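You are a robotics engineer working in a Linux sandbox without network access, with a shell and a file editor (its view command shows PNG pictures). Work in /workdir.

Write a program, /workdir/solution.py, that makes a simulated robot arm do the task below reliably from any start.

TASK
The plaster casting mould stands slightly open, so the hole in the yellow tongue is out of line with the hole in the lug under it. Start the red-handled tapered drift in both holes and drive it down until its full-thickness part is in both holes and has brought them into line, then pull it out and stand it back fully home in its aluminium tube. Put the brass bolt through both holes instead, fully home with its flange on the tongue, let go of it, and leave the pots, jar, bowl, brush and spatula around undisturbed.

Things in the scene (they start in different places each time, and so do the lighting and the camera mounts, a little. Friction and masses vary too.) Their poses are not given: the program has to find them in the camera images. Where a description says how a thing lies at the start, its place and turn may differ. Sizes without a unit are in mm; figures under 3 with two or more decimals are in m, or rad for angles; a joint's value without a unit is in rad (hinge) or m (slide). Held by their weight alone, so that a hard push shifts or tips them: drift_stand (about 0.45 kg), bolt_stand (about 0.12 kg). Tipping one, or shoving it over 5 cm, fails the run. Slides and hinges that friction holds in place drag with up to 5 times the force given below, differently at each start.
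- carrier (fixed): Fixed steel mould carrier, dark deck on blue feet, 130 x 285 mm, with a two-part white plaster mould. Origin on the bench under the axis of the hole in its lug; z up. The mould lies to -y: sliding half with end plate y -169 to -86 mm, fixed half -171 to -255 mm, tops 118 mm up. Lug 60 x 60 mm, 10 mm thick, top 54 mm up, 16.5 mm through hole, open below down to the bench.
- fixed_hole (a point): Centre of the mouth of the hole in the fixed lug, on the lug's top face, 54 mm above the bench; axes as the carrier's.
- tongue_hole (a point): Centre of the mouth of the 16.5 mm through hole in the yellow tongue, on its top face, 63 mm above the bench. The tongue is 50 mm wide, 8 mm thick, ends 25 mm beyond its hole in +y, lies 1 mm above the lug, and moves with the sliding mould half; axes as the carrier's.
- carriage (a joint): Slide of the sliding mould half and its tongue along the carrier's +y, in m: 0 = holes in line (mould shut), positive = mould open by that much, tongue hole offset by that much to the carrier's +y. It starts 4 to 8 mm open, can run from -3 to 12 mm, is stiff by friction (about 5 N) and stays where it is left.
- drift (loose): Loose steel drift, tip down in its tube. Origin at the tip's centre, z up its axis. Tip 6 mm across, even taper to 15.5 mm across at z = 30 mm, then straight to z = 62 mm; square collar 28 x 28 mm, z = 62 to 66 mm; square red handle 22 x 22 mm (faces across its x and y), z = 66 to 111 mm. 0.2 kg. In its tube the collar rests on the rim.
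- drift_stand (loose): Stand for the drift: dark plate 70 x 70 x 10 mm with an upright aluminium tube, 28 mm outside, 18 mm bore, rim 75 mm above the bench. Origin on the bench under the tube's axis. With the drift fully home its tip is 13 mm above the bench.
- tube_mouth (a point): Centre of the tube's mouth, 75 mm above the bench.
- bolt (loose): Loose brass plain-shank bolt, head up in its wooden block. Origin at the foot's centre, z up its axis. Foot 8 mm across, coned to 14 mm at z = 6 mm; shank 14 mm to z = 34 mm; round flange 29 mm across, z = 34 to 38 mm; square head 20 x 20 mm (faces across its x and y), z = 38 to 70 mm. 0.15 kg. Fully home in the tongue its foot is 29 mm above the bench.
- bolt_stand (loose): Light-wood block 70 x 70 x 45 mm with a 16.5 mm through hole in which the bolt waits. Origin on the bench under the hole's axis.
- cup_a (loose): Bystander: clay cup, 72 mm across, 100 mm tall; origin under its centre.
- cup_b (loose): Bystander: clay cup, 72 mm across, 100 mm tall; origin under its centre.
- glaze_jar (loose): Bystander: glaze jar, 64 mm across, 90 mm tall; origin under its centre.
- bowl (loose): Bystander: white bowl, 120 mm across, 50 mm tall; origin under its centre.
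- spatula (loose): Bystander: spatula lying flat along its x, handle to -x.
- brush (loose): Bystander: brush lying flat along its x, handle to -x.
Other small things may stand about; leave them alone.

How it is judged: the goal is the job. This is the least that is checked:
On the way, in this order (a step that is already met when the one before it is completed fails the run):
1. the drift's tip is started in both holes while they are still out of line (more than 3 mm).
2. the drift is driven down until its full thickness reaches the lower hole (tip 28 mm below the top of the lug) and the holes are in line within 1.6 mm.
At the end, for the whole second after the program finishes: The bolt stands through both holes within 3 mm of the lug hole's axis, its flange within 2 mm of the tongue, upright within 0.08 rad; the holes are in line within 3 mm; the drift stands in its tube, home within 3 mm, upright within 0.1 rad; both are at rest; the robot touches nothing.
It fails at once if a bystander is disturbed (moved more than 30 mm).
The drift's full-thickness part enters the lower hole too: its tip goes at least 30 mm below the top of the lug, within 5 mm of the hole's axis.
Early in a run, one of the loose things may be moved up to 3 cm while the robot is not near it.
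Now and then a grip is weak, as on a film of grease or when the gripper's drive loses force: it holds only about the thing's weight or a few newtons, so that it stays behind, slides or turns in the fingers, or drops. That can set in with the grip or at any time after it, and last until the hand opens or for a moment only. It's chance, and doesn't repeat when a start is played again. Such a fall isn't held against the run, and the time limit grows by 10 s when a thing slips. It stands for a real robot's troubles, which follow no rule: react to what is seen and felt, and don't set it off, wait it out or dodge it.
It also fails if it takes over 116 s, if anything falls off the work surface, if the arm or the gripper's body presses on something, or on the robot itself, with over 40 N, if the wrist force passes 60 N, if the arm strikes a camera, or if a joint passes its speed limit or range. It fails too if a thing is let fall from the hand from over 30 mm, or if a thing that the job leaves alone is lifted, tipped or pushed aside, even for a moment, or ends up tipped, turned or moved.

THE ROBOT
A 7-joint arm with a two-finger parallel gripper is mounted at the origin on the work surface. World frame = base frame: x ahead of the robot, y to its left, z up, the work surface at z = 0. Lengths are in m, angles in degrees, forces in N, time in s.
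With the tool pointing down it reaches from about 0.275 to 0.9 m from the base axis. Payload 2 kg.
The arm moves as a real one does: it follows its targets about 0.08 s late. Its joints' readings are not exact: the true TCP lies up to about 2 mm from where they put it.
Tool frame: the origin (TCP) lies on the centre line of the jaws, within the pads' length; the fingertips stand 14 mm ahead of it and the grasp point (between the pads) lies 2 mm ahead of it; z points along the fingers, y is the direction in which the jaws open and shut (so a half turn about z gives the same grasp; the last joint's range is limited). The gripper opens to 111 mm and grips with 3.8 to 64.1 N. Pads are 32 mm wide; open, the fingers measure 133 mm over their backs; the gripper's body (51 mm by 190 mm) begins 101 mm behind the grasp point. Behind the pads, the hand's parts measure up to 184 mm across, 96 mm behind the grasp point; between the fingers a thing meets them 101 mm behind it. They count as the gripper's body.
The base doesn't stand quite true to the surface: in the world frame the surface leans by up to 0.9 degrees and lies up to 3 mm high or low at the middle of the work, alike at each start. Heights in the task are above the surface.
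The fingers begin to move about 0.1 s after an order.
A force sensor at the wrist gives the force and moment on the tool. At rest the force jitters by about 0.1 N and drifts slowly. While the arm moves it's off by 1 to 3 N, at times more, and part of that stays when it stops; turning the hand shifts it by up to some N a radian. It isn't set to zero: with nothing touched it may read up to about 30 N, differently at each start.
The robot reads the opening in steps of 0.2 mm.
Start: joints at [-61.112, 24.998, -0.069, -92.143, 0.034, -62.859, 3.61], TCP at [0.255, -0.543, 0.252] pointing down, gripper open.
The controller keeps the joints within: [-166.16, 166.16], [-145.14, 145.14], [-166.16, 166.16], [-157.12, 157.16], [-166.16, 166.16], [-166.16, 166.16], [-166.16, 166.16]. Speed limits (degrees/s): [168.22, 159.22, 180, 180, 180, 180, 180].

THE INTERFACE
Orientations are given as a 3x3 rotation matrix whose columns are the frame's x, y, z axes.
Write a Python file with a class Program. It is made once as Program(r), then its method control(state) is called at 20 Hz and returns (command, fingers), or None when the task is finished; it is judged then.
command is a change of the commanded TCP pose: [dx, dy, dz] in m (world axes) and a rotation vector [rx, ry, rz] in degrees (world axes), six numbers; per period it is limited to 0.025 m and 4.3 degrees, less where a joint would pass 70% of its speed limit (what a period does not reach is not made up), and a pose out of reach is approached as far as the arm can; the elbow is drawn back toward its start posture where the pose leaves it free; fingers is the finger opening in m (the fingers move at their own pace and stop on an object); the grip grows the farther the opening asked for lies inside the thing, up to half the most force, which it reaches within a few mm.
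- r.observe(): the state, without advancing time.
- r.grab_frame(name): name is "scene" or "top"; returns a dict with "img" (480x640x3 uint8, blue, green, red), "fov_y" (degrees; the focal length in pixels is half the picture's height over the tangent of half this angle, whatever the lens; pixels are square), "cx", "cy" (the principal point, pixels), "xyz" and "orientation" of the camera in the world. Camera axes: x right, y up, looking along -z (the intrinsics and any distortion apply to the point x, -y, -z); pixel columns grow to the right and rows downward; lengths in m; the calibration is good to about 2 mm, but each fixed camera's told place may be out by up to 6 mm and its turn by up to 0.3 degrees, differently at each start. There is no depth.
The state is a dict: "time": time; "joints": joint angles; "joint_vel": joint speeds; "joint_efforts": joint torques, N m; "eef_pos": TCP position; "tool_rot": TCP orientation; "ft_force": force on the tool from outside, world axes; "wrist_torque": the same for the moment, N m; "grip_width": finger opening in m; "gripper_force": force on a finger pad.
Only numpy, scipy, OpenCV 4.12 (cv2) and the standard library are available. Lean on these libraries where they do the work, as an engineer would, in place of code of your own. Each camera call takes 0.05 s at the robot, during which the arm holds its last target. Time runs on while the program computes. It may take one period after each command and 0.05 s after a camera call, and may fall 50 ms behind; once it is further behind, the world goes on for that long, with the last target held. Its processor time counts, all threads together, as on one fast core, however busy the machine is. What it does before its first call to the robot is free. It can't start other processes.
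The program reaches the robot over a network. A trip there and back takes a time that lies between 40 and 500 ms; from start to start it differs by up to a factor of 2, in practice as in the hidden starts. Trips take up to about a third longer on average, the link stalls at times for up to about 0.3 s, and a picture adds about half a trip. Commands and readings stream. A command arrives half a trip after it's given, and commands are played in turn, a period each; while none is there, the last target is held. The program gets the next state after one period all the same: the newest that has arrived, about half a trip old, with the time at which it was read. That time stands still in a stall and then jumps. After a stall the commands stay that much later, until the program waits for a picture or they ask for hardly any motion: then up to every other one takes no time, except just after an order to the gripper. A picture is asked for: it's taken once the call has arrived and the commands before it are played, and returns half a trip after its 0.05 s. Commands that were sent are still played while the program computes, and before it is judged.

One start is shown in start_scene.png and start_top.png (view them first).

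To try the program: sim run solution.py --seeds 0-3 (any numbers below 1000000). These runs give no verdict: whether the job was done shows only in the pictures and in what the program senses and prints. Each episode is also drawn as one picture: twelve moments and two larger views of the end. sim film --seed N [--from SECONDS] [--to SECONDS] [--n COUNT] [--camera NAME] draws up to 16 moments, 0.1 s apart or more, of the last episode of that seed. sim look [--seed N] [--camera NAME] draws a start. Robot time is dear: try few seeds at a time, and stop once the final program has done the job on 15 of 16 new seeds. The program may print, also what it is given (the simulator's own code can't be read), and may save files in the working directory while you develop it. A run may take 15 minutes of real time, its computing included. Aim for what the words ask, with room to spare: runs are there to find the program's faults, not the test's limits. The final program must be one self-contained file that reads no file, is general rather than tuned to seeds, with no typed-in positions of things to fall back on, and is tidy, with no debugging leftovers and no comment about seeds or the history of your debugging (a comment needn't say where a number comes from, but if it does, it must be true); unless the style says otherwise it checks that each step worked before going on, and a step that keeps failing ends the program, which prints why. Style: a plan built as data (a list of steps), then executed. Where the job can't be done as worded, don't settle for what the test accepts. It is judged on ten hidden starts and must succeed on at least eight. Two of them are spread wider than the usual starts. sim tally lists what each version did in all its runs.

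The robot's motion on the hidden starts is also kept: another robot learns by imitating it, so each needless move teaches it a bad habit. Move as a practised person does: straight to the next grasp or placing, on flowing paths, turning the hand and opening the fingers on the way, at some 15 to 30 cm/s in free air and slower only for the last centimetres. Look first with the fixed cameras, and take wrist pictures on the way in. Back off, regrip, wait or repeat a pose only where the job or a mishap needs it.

View /workdir/start_scene.png

View /workdir/start_top.png

```bash
cd /workdir; ls -la; sim --help; nproc; python3 -c "import cv2,scipy,numpy;print(cv2.__version__,scipy.__version__,numpy.__version__)"; pip list 2>/dev/null
```

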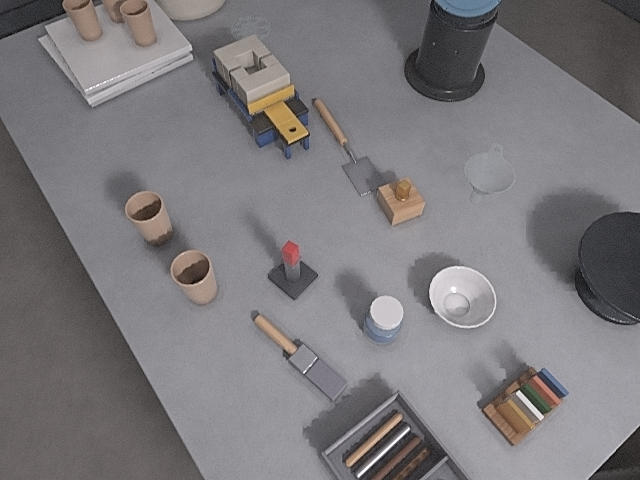

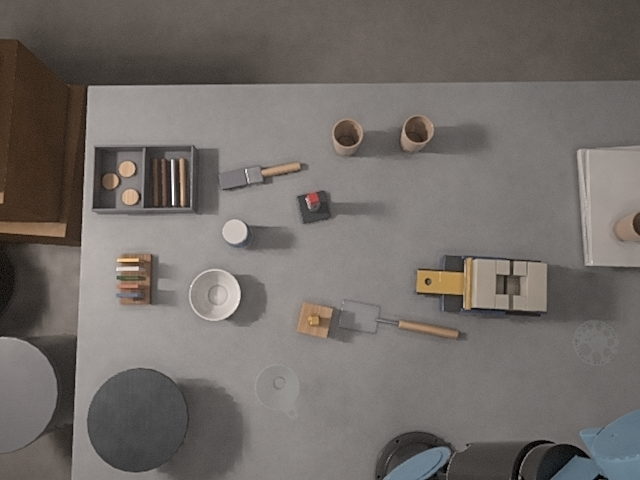

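```text
total 824
drwxr-xr-x  3 agent agent   4096 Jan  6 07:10 .
drwxr-xr-x 23 root  root    4096 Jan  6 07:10 ..
drwxr-xr-x  2 agent agent   4096 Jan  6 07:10 pics
-rw-r--r--  1 agent agent 446191 Jan  1  1970 start_scene.png
-rw-r--r--  1 agent agent 383983 Jan  1  1970 start_top.png
usage: sim [-h] {run,look,film,tally} ...

positional arguments:
  {run,look,film,tally}

options:
  -h, --help            show this help message and exit
4
4.12.0 1.16.1 2.3.5
```

```bash
cd /workdir; for c in run look film tally; do sim $c --help; done; ls pics; sim tally
```

```text
usage: sim run [-h] [--seeds SEEDS] [--film] program

positional arguments:
  program

options:
  -h, --help     show this help message and exit
  --seeds SEEDS
  --film
usage: sim look [-h] [--seed SEED] [--camera CAMERA]

options:
  -h, --help       show this help message and exit
  --seed SEED
  --camera CAMERA
usage: sim film [-h] [--seed SEED] [--from START] [--to STOP] [--n N]
                [--camera CAMERA]

options:
  -h, --help       show this help message and exit
  --seed SEED
  --from START
  --to STOP
  --n N
  --camera CAMERA
usage: sim tally [-h] [program]

positional arguments:
  program

options:
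  -h, --help  show this help message and exit
no runs yet
```

```bash
cd /workdir; mkdir -p data; cat > cap.py <<'E'
import numpy as np, pickle, os, time, glob
class Program:
    def __init__(s,r):
        s.r=r; s.n=0
    def control(s,st):
        if s.n==0:
            out={'st':st,'f':[]}
            for i in range(3):
                for c in ('top','scene'):
                    f=s.r.grab_frame(c); out['f'].append((c,f)); print(c,s.r.observe()['time'])
            k=len(glob.glob('data/cap*.pkl'))
            pickle.dump(out,open('data/cap%02d.pkl'%k,'wb'))
            print(k,st)
            for c,f in out['f'][:2]: print(c,{k:v for k,v in f.items() if k!='img'})
        return None
E
time sim run cap.py --seeds 0; ls data pics
```

```text
seed 0: ran (4.58 s)
  peaks (forces smoothed over 0.04 s; joint_speed as a share of its limit): {'wrist_N': 0.03, 'joint_speed': 0.0}
  printed:
    top 0.375
    scene 0.9333
    top 1.4833
    scene 2.0
    top 2.5583
    scene 3.075
    0 {'time': 0.0, 'joints': array([-6.11125347e+01,  2.50361962e+01, -6.43703473e-02, -9.21445521e+01,
            4.09566385e-02, -6.28619834e+01,  3.61045360e+00]), 'joint_vel': array([-0.18051968, -0.07154144, -0.14890707,  0.01379229,  0.07434238,
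            0.27857311,  0.03035034]), 'joint_efforts': array([ 2.77877912e-01, -3.89243027e+01, -1.86270109e+00,  1.53181710e+01,
           -6.89030421e-01,  1.93881806e-02,  8.56664280e-03]), 'eef_pos': array([ 0.25552248, -0.54281033,  0.25205575]), 'tool_rot': array([[ 4.25778958e-01, -9.04827183e-01, -2.18688340e-04],
           [-9.04826895e-01, -4.25778999e-01,  7.30556064e-04],
           [-7.54139888e-04, -1.13180308e-04, -9.99999709e-01]]), 'ft_force': array([ 2.87427633,  5.41872468, -9.06962504]), 'wrist_torque': array([ 0.1689495 , -0.01389229,  0.04413019]), 'gripper_force': 0.0, 'grip_width': 0.11118600000000001}
    top {'fov_y': 44.76819123897283, 'cx': 319.0432226189826, 'cy': 235.09095643074048, 'xyz': array([0.39522151, 0.19702582, 1.4001712 ]), 'orientation': array([[-7.32851741e-03,  9.91849032e-01, -1.27207667e-01],
           [-9.99971293e-01, -7.51388054e-03, -9.77363348e-04],
           [-1.92522010e-03,  1.27196852e-01,  9.91875624e-01]])}
    scene {'fov_y': 52.99223356167312, 'cx': 311.57784701828166, 'cy': 238.94745042422574, 'xyz': array([0.8234054 , 0.57216775, 0.8749697 ]), 'orientation': array([[-0.81597514, -0.49730597,  0.29473945],
           [ 0.5777604 , -0.71869136,  0.38687938],
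           [ 0.01942927,  0.48597273,  0.87375798]])}
1 run
data:
cap00.pkl

pics:

real	0m5.308s
user	0m0.025s
sys	0m0.003s
```

```bash
cd /workdir; sed -i 's/range(3)/range(2)/' cap.py; sim run cap.py --seeds 1-11 | grep -E "seed|top [0-9]|scene [0-9]"; ls data pics; cat > v.py <<'E'
import pickle,cv2,numpy as np
T=[];S=[]
for k in range(12):
    d=pickle.load(open('data/cap%02d.pkl'%k,'rb'))
    T.append(d['f'][0][1]['img']);S.append(d['f'][1][1]['img'])
    for c,f in d['f'][:2]: print(k,c,round(f['fov_y'],2),round(f['cx'],1),round(f['cy'],1),f['xyz'].round(3))
for n,I in (('T',T),('S',S)):
    cv2.imwrite('pics/all%s.png'%n,np.vstack([np.hstack(I[i*3:i*3+3]) for i in range(4)]))
E
python3 v.py
```

```text
seed 1: ran (3.25 s)
    top 0.3333
    scene 0.8333
    top 1.3083
    scene 1.7833
seed 2: ran (3.09 s)
    top 0.2833
    scene 0.725
    top 1.15
    scene 1.6667
seed 3: ran (3.96 s)
    top 0.475
    scene 1.125
    top 1.775
    scene 2.4583
seed 4: ran (3.49 s)
    top 0.3833
    scene 0.875
    top 1.45
    scene 2.025
seed 5: ran (3.19 s)
    top 0.4667
    scene 0.9
    top 1.3417
    scene 1.75
seed 6: ran (3.67 s)
    top 0.3667
    scene 0.95
    top 1.5667
    scene 2.1833
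seed 7: ran (3.24 s)
    top 0.4167
    scene 0.8667
    top 1.275
    scene 1.775
seed 8: ran (3.44 s)
    top 0.3833
    scene 0.9417
    top 1.475
    scene 2.0167
seed 9: ran (3.28 s)
    top 0.375
    scene 0.875
    top 1.375
    scene 1.7917
seed 10: ran (4.08 s)
    top 0.4417
    scene 1.2333
    top 1.9
    scene 2.5
seed 11: ran (3.33 s)
    top 0.35
    scene 0.8917
    top 1.3833
    scene 1.8917
data:
cap00.pkl
cap01.pkl
cap02.pkl
cap03.pkl
cap04.pkl
cap05.pkl
cap06.pkl
cap07.pkl
cap08.pkl
cap09.pkl
cap10.pkl
cap11.pkl

pics:
0 top 44.77 319.0 235.1 [0.395 0.197 1.4  ]
0 scene 52.99 311.6 238.9 [0.823 0.572 0.875]
1 top 44.77 319.0 235.1 [0.389 0.224 1.427]
1 scene 52.99 311.6 238.9 [0.843 0.578 0.861]
2 top 44.77 319.0 235.1 [0.378 0.208 1.421]
2 scene 52.99 311.6 238.9 [0.826 0.551 0.836]
3 top 44.77 319.0 235.1 [0.379 0.194 1.425]
3 scene 52.99 311.6 238.9 [0.839 0.588 0.862]
4 top 44.77 319.0 235.1 [0.403 0.208 1.427]
4 scene 52.99 311.6 238.9 [0.842 0.563 0.862]
5 top 44.77 319.0 235.1 [0.388 0.219 1.412]
5 scene 52.99 311.6 238.9 [0.83  0.56  0.861]
6 top 44.77 319.0 235.1 [0.375 0.198 1.406]
6 scene 52.99 311.6 238.9 [0.817 0.555 0.836]
7 top 44.77 319.0 235.1 [0.41  0.216 1.417]
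7 scene 52.99 311.6 238.9 [0.856 0.572 0.835]
8 top 44.77 319.0 235.1 [0.415 0.193 1.414]
8 scene 52.99 311.6 238.9 [0.825 0.566 0.867]
9 top 44.77 319.0 235.1 [0.388 0.207 1.426]
9 scene 52.99 311.6 238.9 [0.831 0.579 0.848]
10 top 44.77 319.0 235.1 [0.385 0.199 1.432]
10 scene 52.99 311.6 238.9 [0.818 0.589 0.86 ]
11 top 44.77 319.0 235.1 [0.415 0.198 1.431]
11 scene 52.99 311.6 238.9 [0.826 0.577 0.859]
```

View /workdir/pics/allT.png

View /workdir/pics/allS.png

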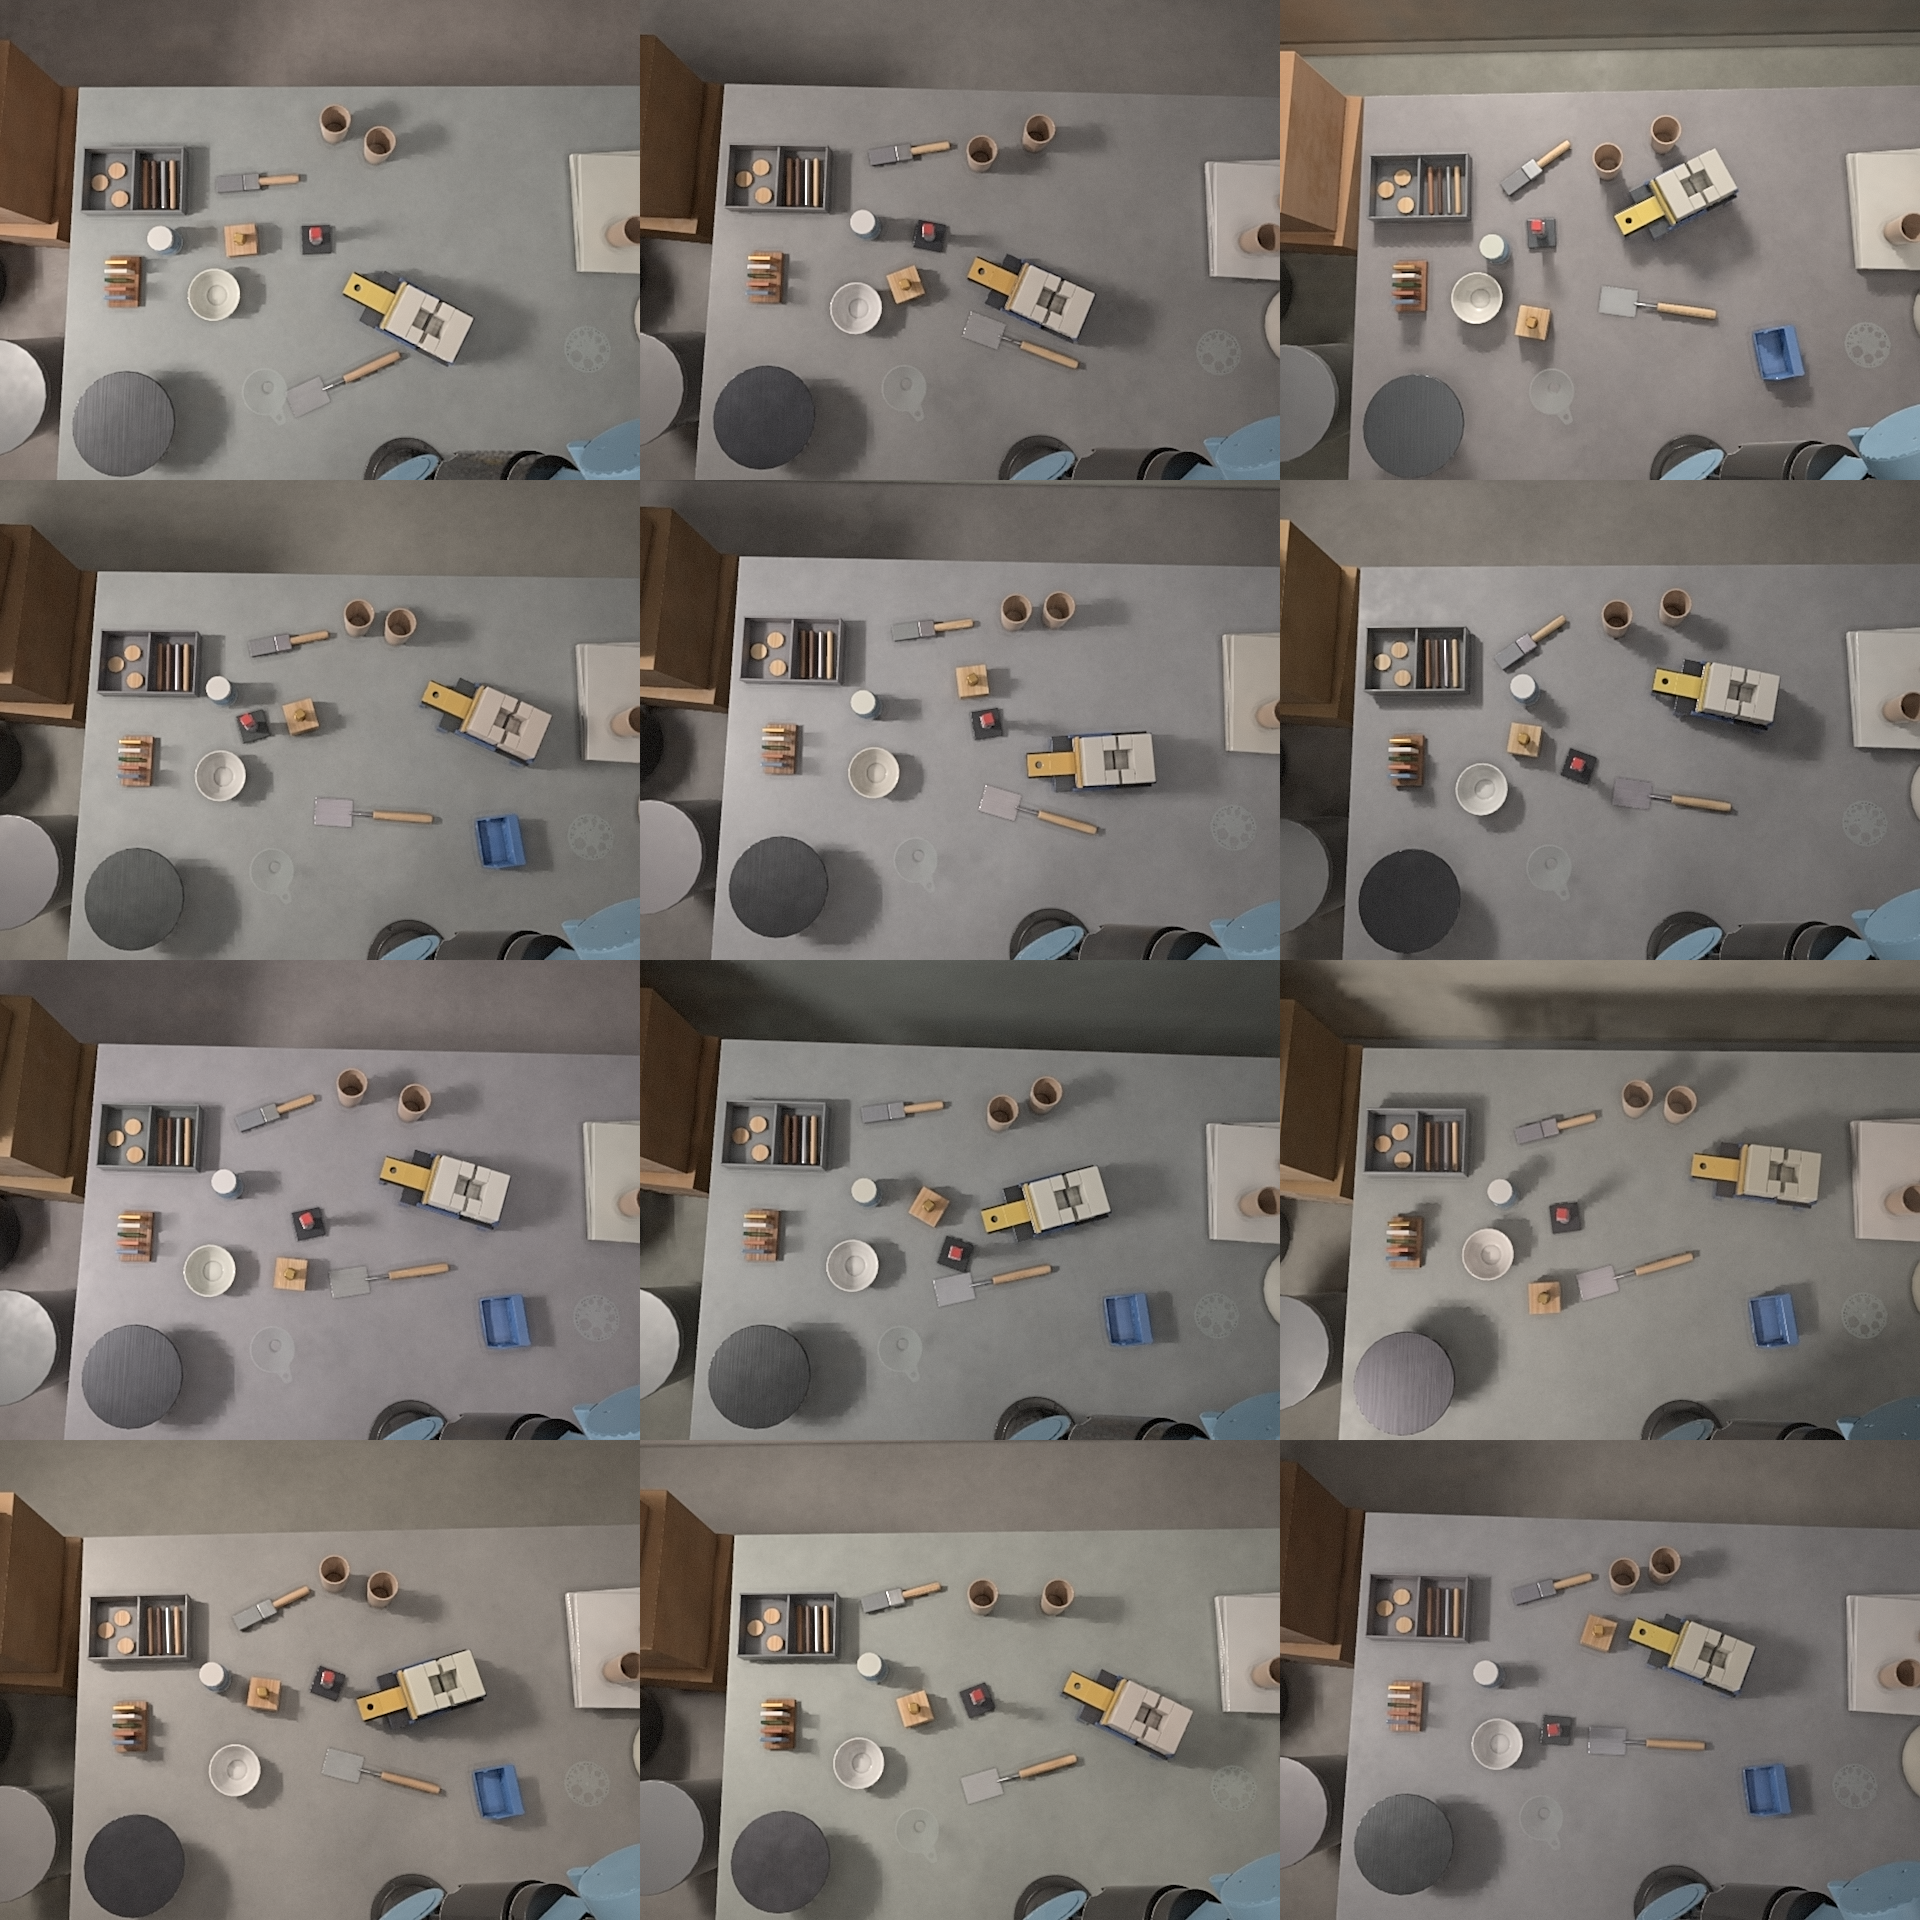

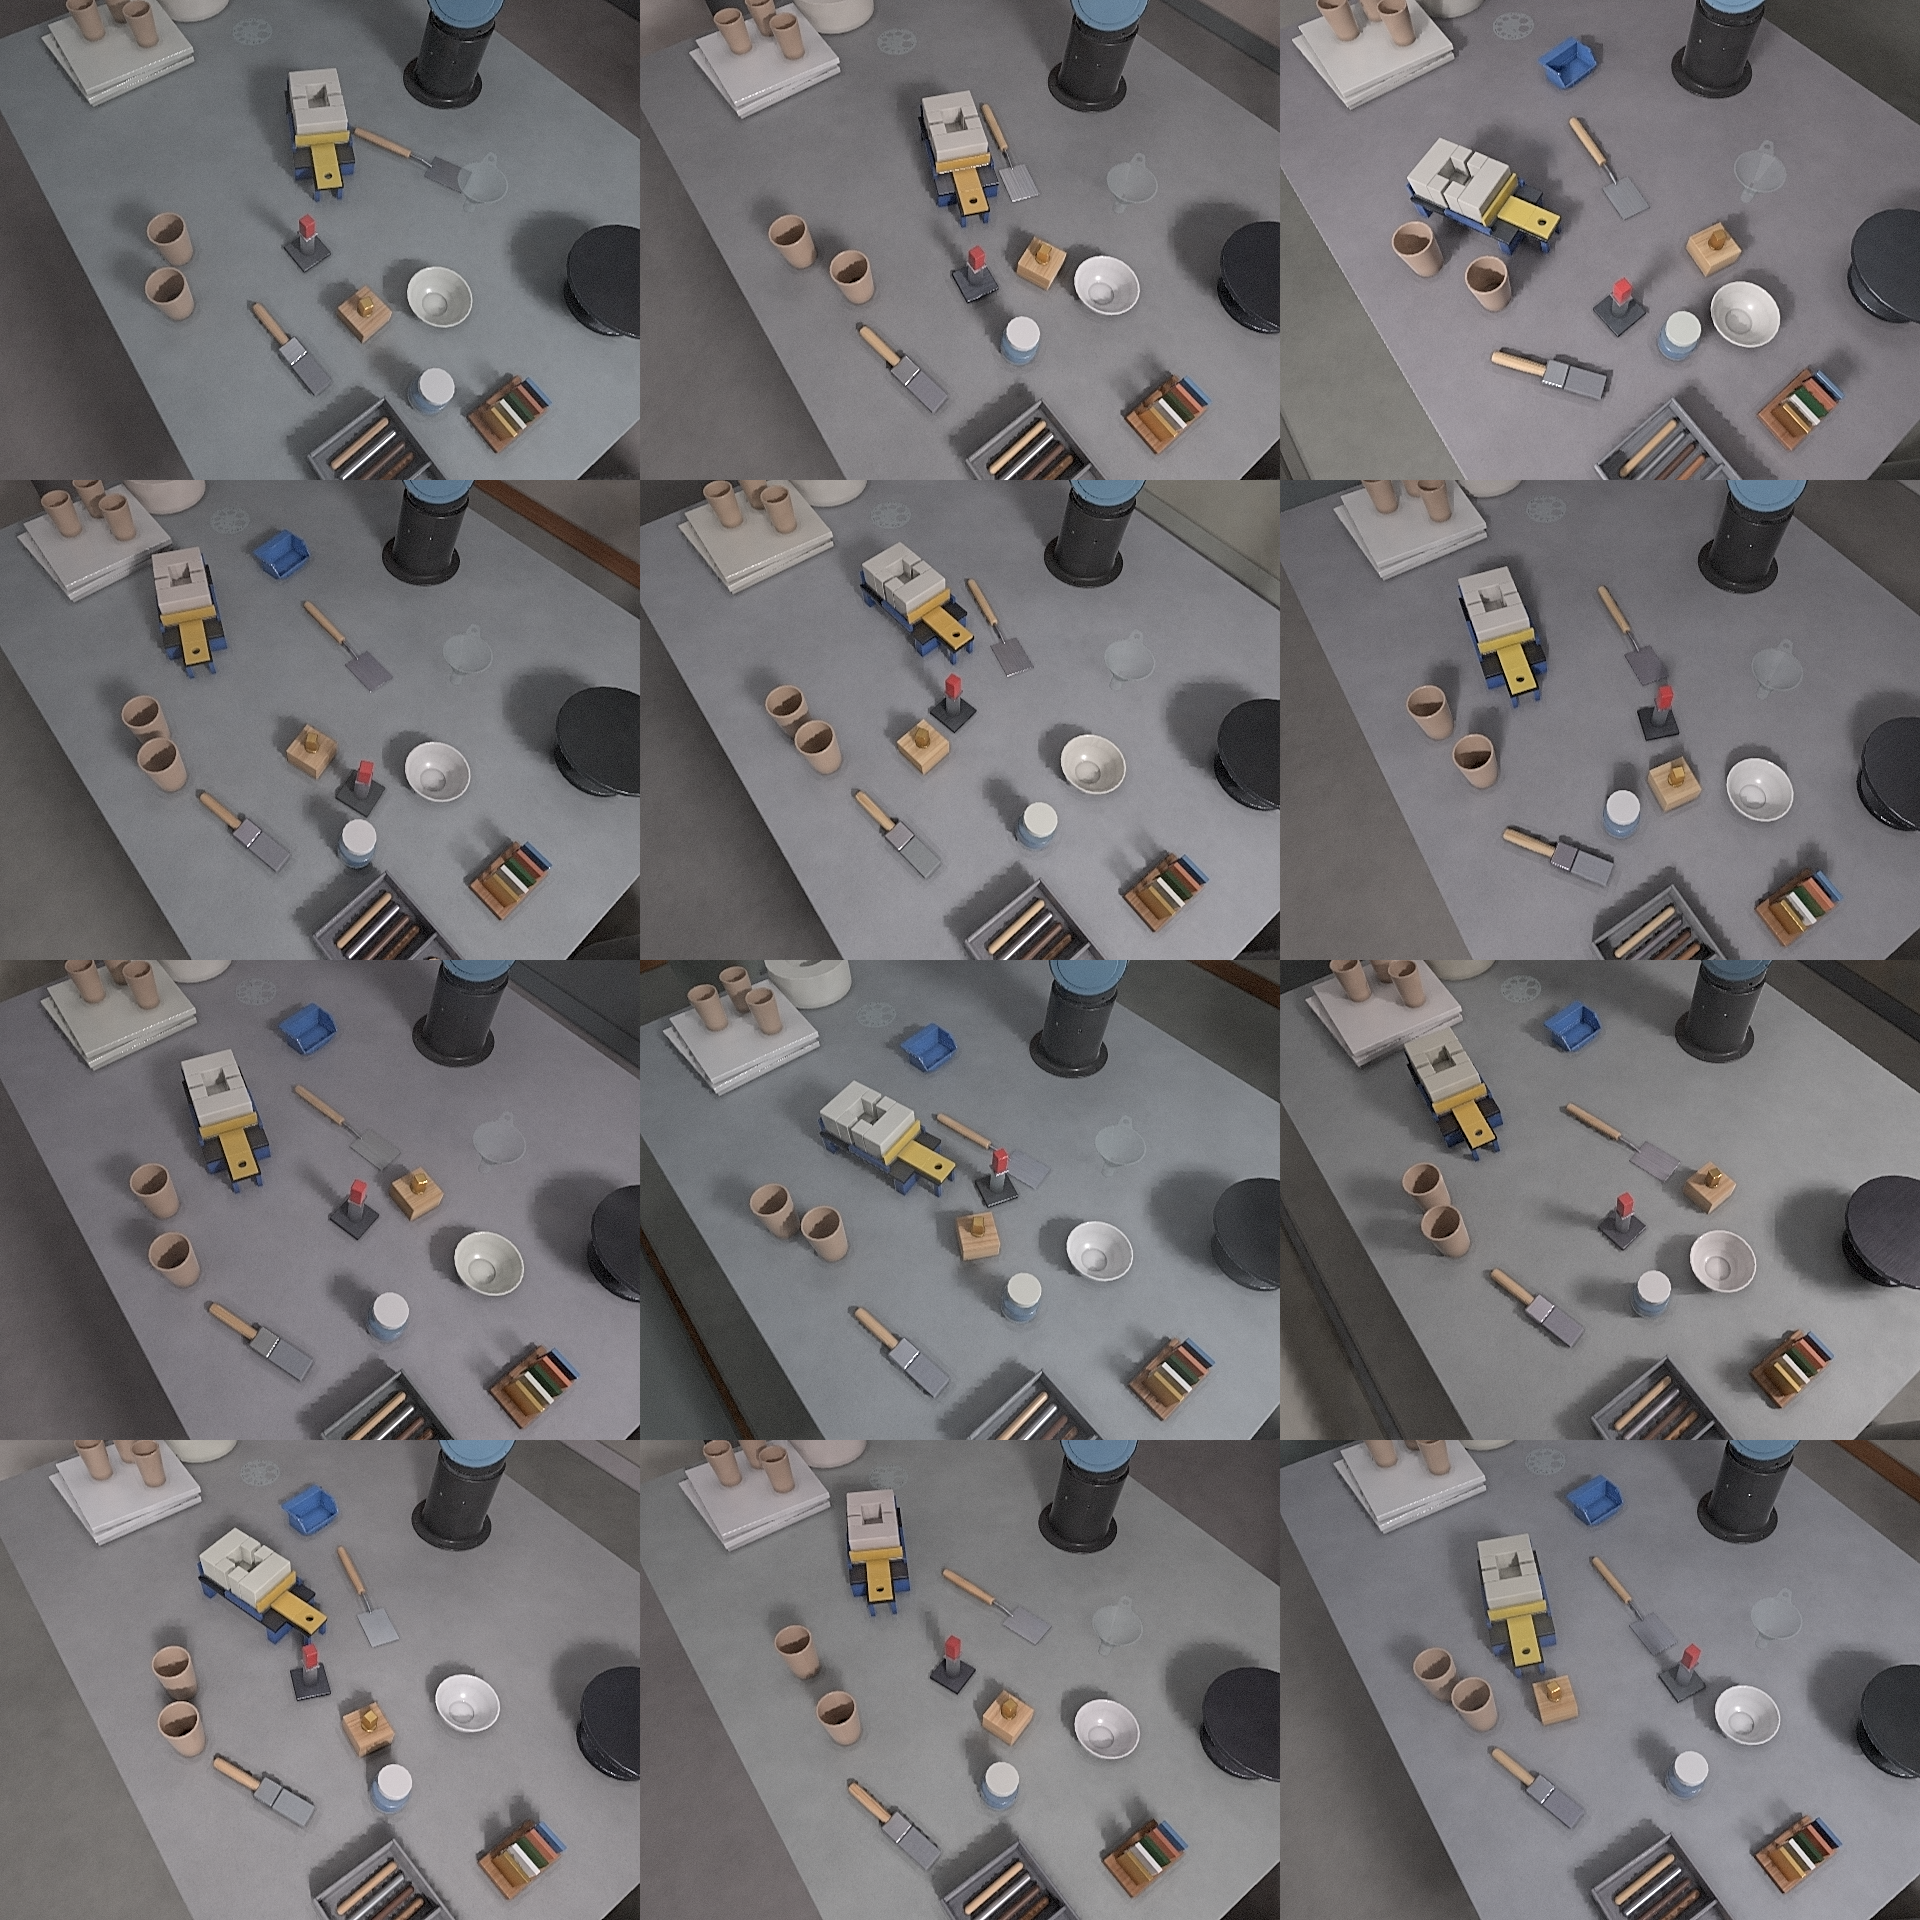

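```bash
cd /workdir; cat > common.py <<'E'
import pickle,cv2,numpy as np
def load(k):
    d=pickle.load(open('data/cap%02d.pkl'%k,'rb')); return [f for c,f in d['f']]
def proj(f,P):
    q=(np.atleast_2d(P)-f['xyz'])@f['orientation']; F=240/np.tan(np.radians(f['fov_y']/2))
    return np.c_[f['cx']+F*q[:,0]/-q[:,2], f['cy']-F*q[:,1]/-q[:,2]]
def back(f,uv,z):
    F=240/np.tan(np.radians(f['fov_y']/2))
    d=f['orientation']@np.array([(uv[0]-f['cx'])/F,-(uv[1]-f['cy'])/F,-1]); return f['xyz']+d*(z-f['xyz'][2])/d[2]
def crop(img,uv,h=32,s=6):
    u,v=int(uv[0]),int(uv[1]); p=cv2.copyMakeBorder(img,h,h,h,h,0)
    return cv2.resize(p[v:v+2*h,u:u+2*h],None,fx=s,fy=s,interpolation=cv2.INTER_CUBIC)
E
cat > v2.py <<'E'
from common import *
pts={0:[(316,234),(241,238),(356,288)],1:[(289,231),(266,284),(345,271)],2:[(258,226),(252,322),(350,220)],8:[(282,255),(264,337),(424,206)],11:[(273,289),(318,191),(364,192)]}
rows=[]
for k,p in pts.items():
    t,s=load(k)[:2]; r=[]
    for uv,z in zip(p,(.11,.07,.063)):
        P=back(t,uv,z); print(k,P.round(3)); P[2]-=.02
        r+=[crop(t['img'],proj(t,P)[0],26),crop(s['img'],proj(s,P)[0],39,4)]
    rows.append(np.hstack(r))
cv2.imwrite('pics/z.png',np.vstack(rows))
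a=load(0); print(np.std(a[0]['img'].astype(float)-a[2]['img']),np.mean(a[0]['img'].astype(float)-a[2]['img']))
E
python3 v2.py
```

View /workdir/pics/z.png

```text
0 [0.563 0.205 0.11 ]
0 [0.56  0.378 0.07 ]
0 [0.444 0.115 0.063]
1 [0.572 0.27  0.11 ]
1 [0.453 0.322 0.07 ]
1 [0.486 0.138 0.063]
2 [0.58  0.352 0.11 ]
2 [0.364 0.372 0.07 ]
2 [0.597 0.14  0.063]
8 [0.518 0.278 0.11 ]
8 [0.334 0.318 0.07 ]
8 [ 0.642 -0.05   0.063]
11 [0.414 0.297 0.11 ]
11 [0.647 0.201 0.07 ]
11 [0.649 0.091 0.063]
2.547079745437356 -0.0009342447916666667
```

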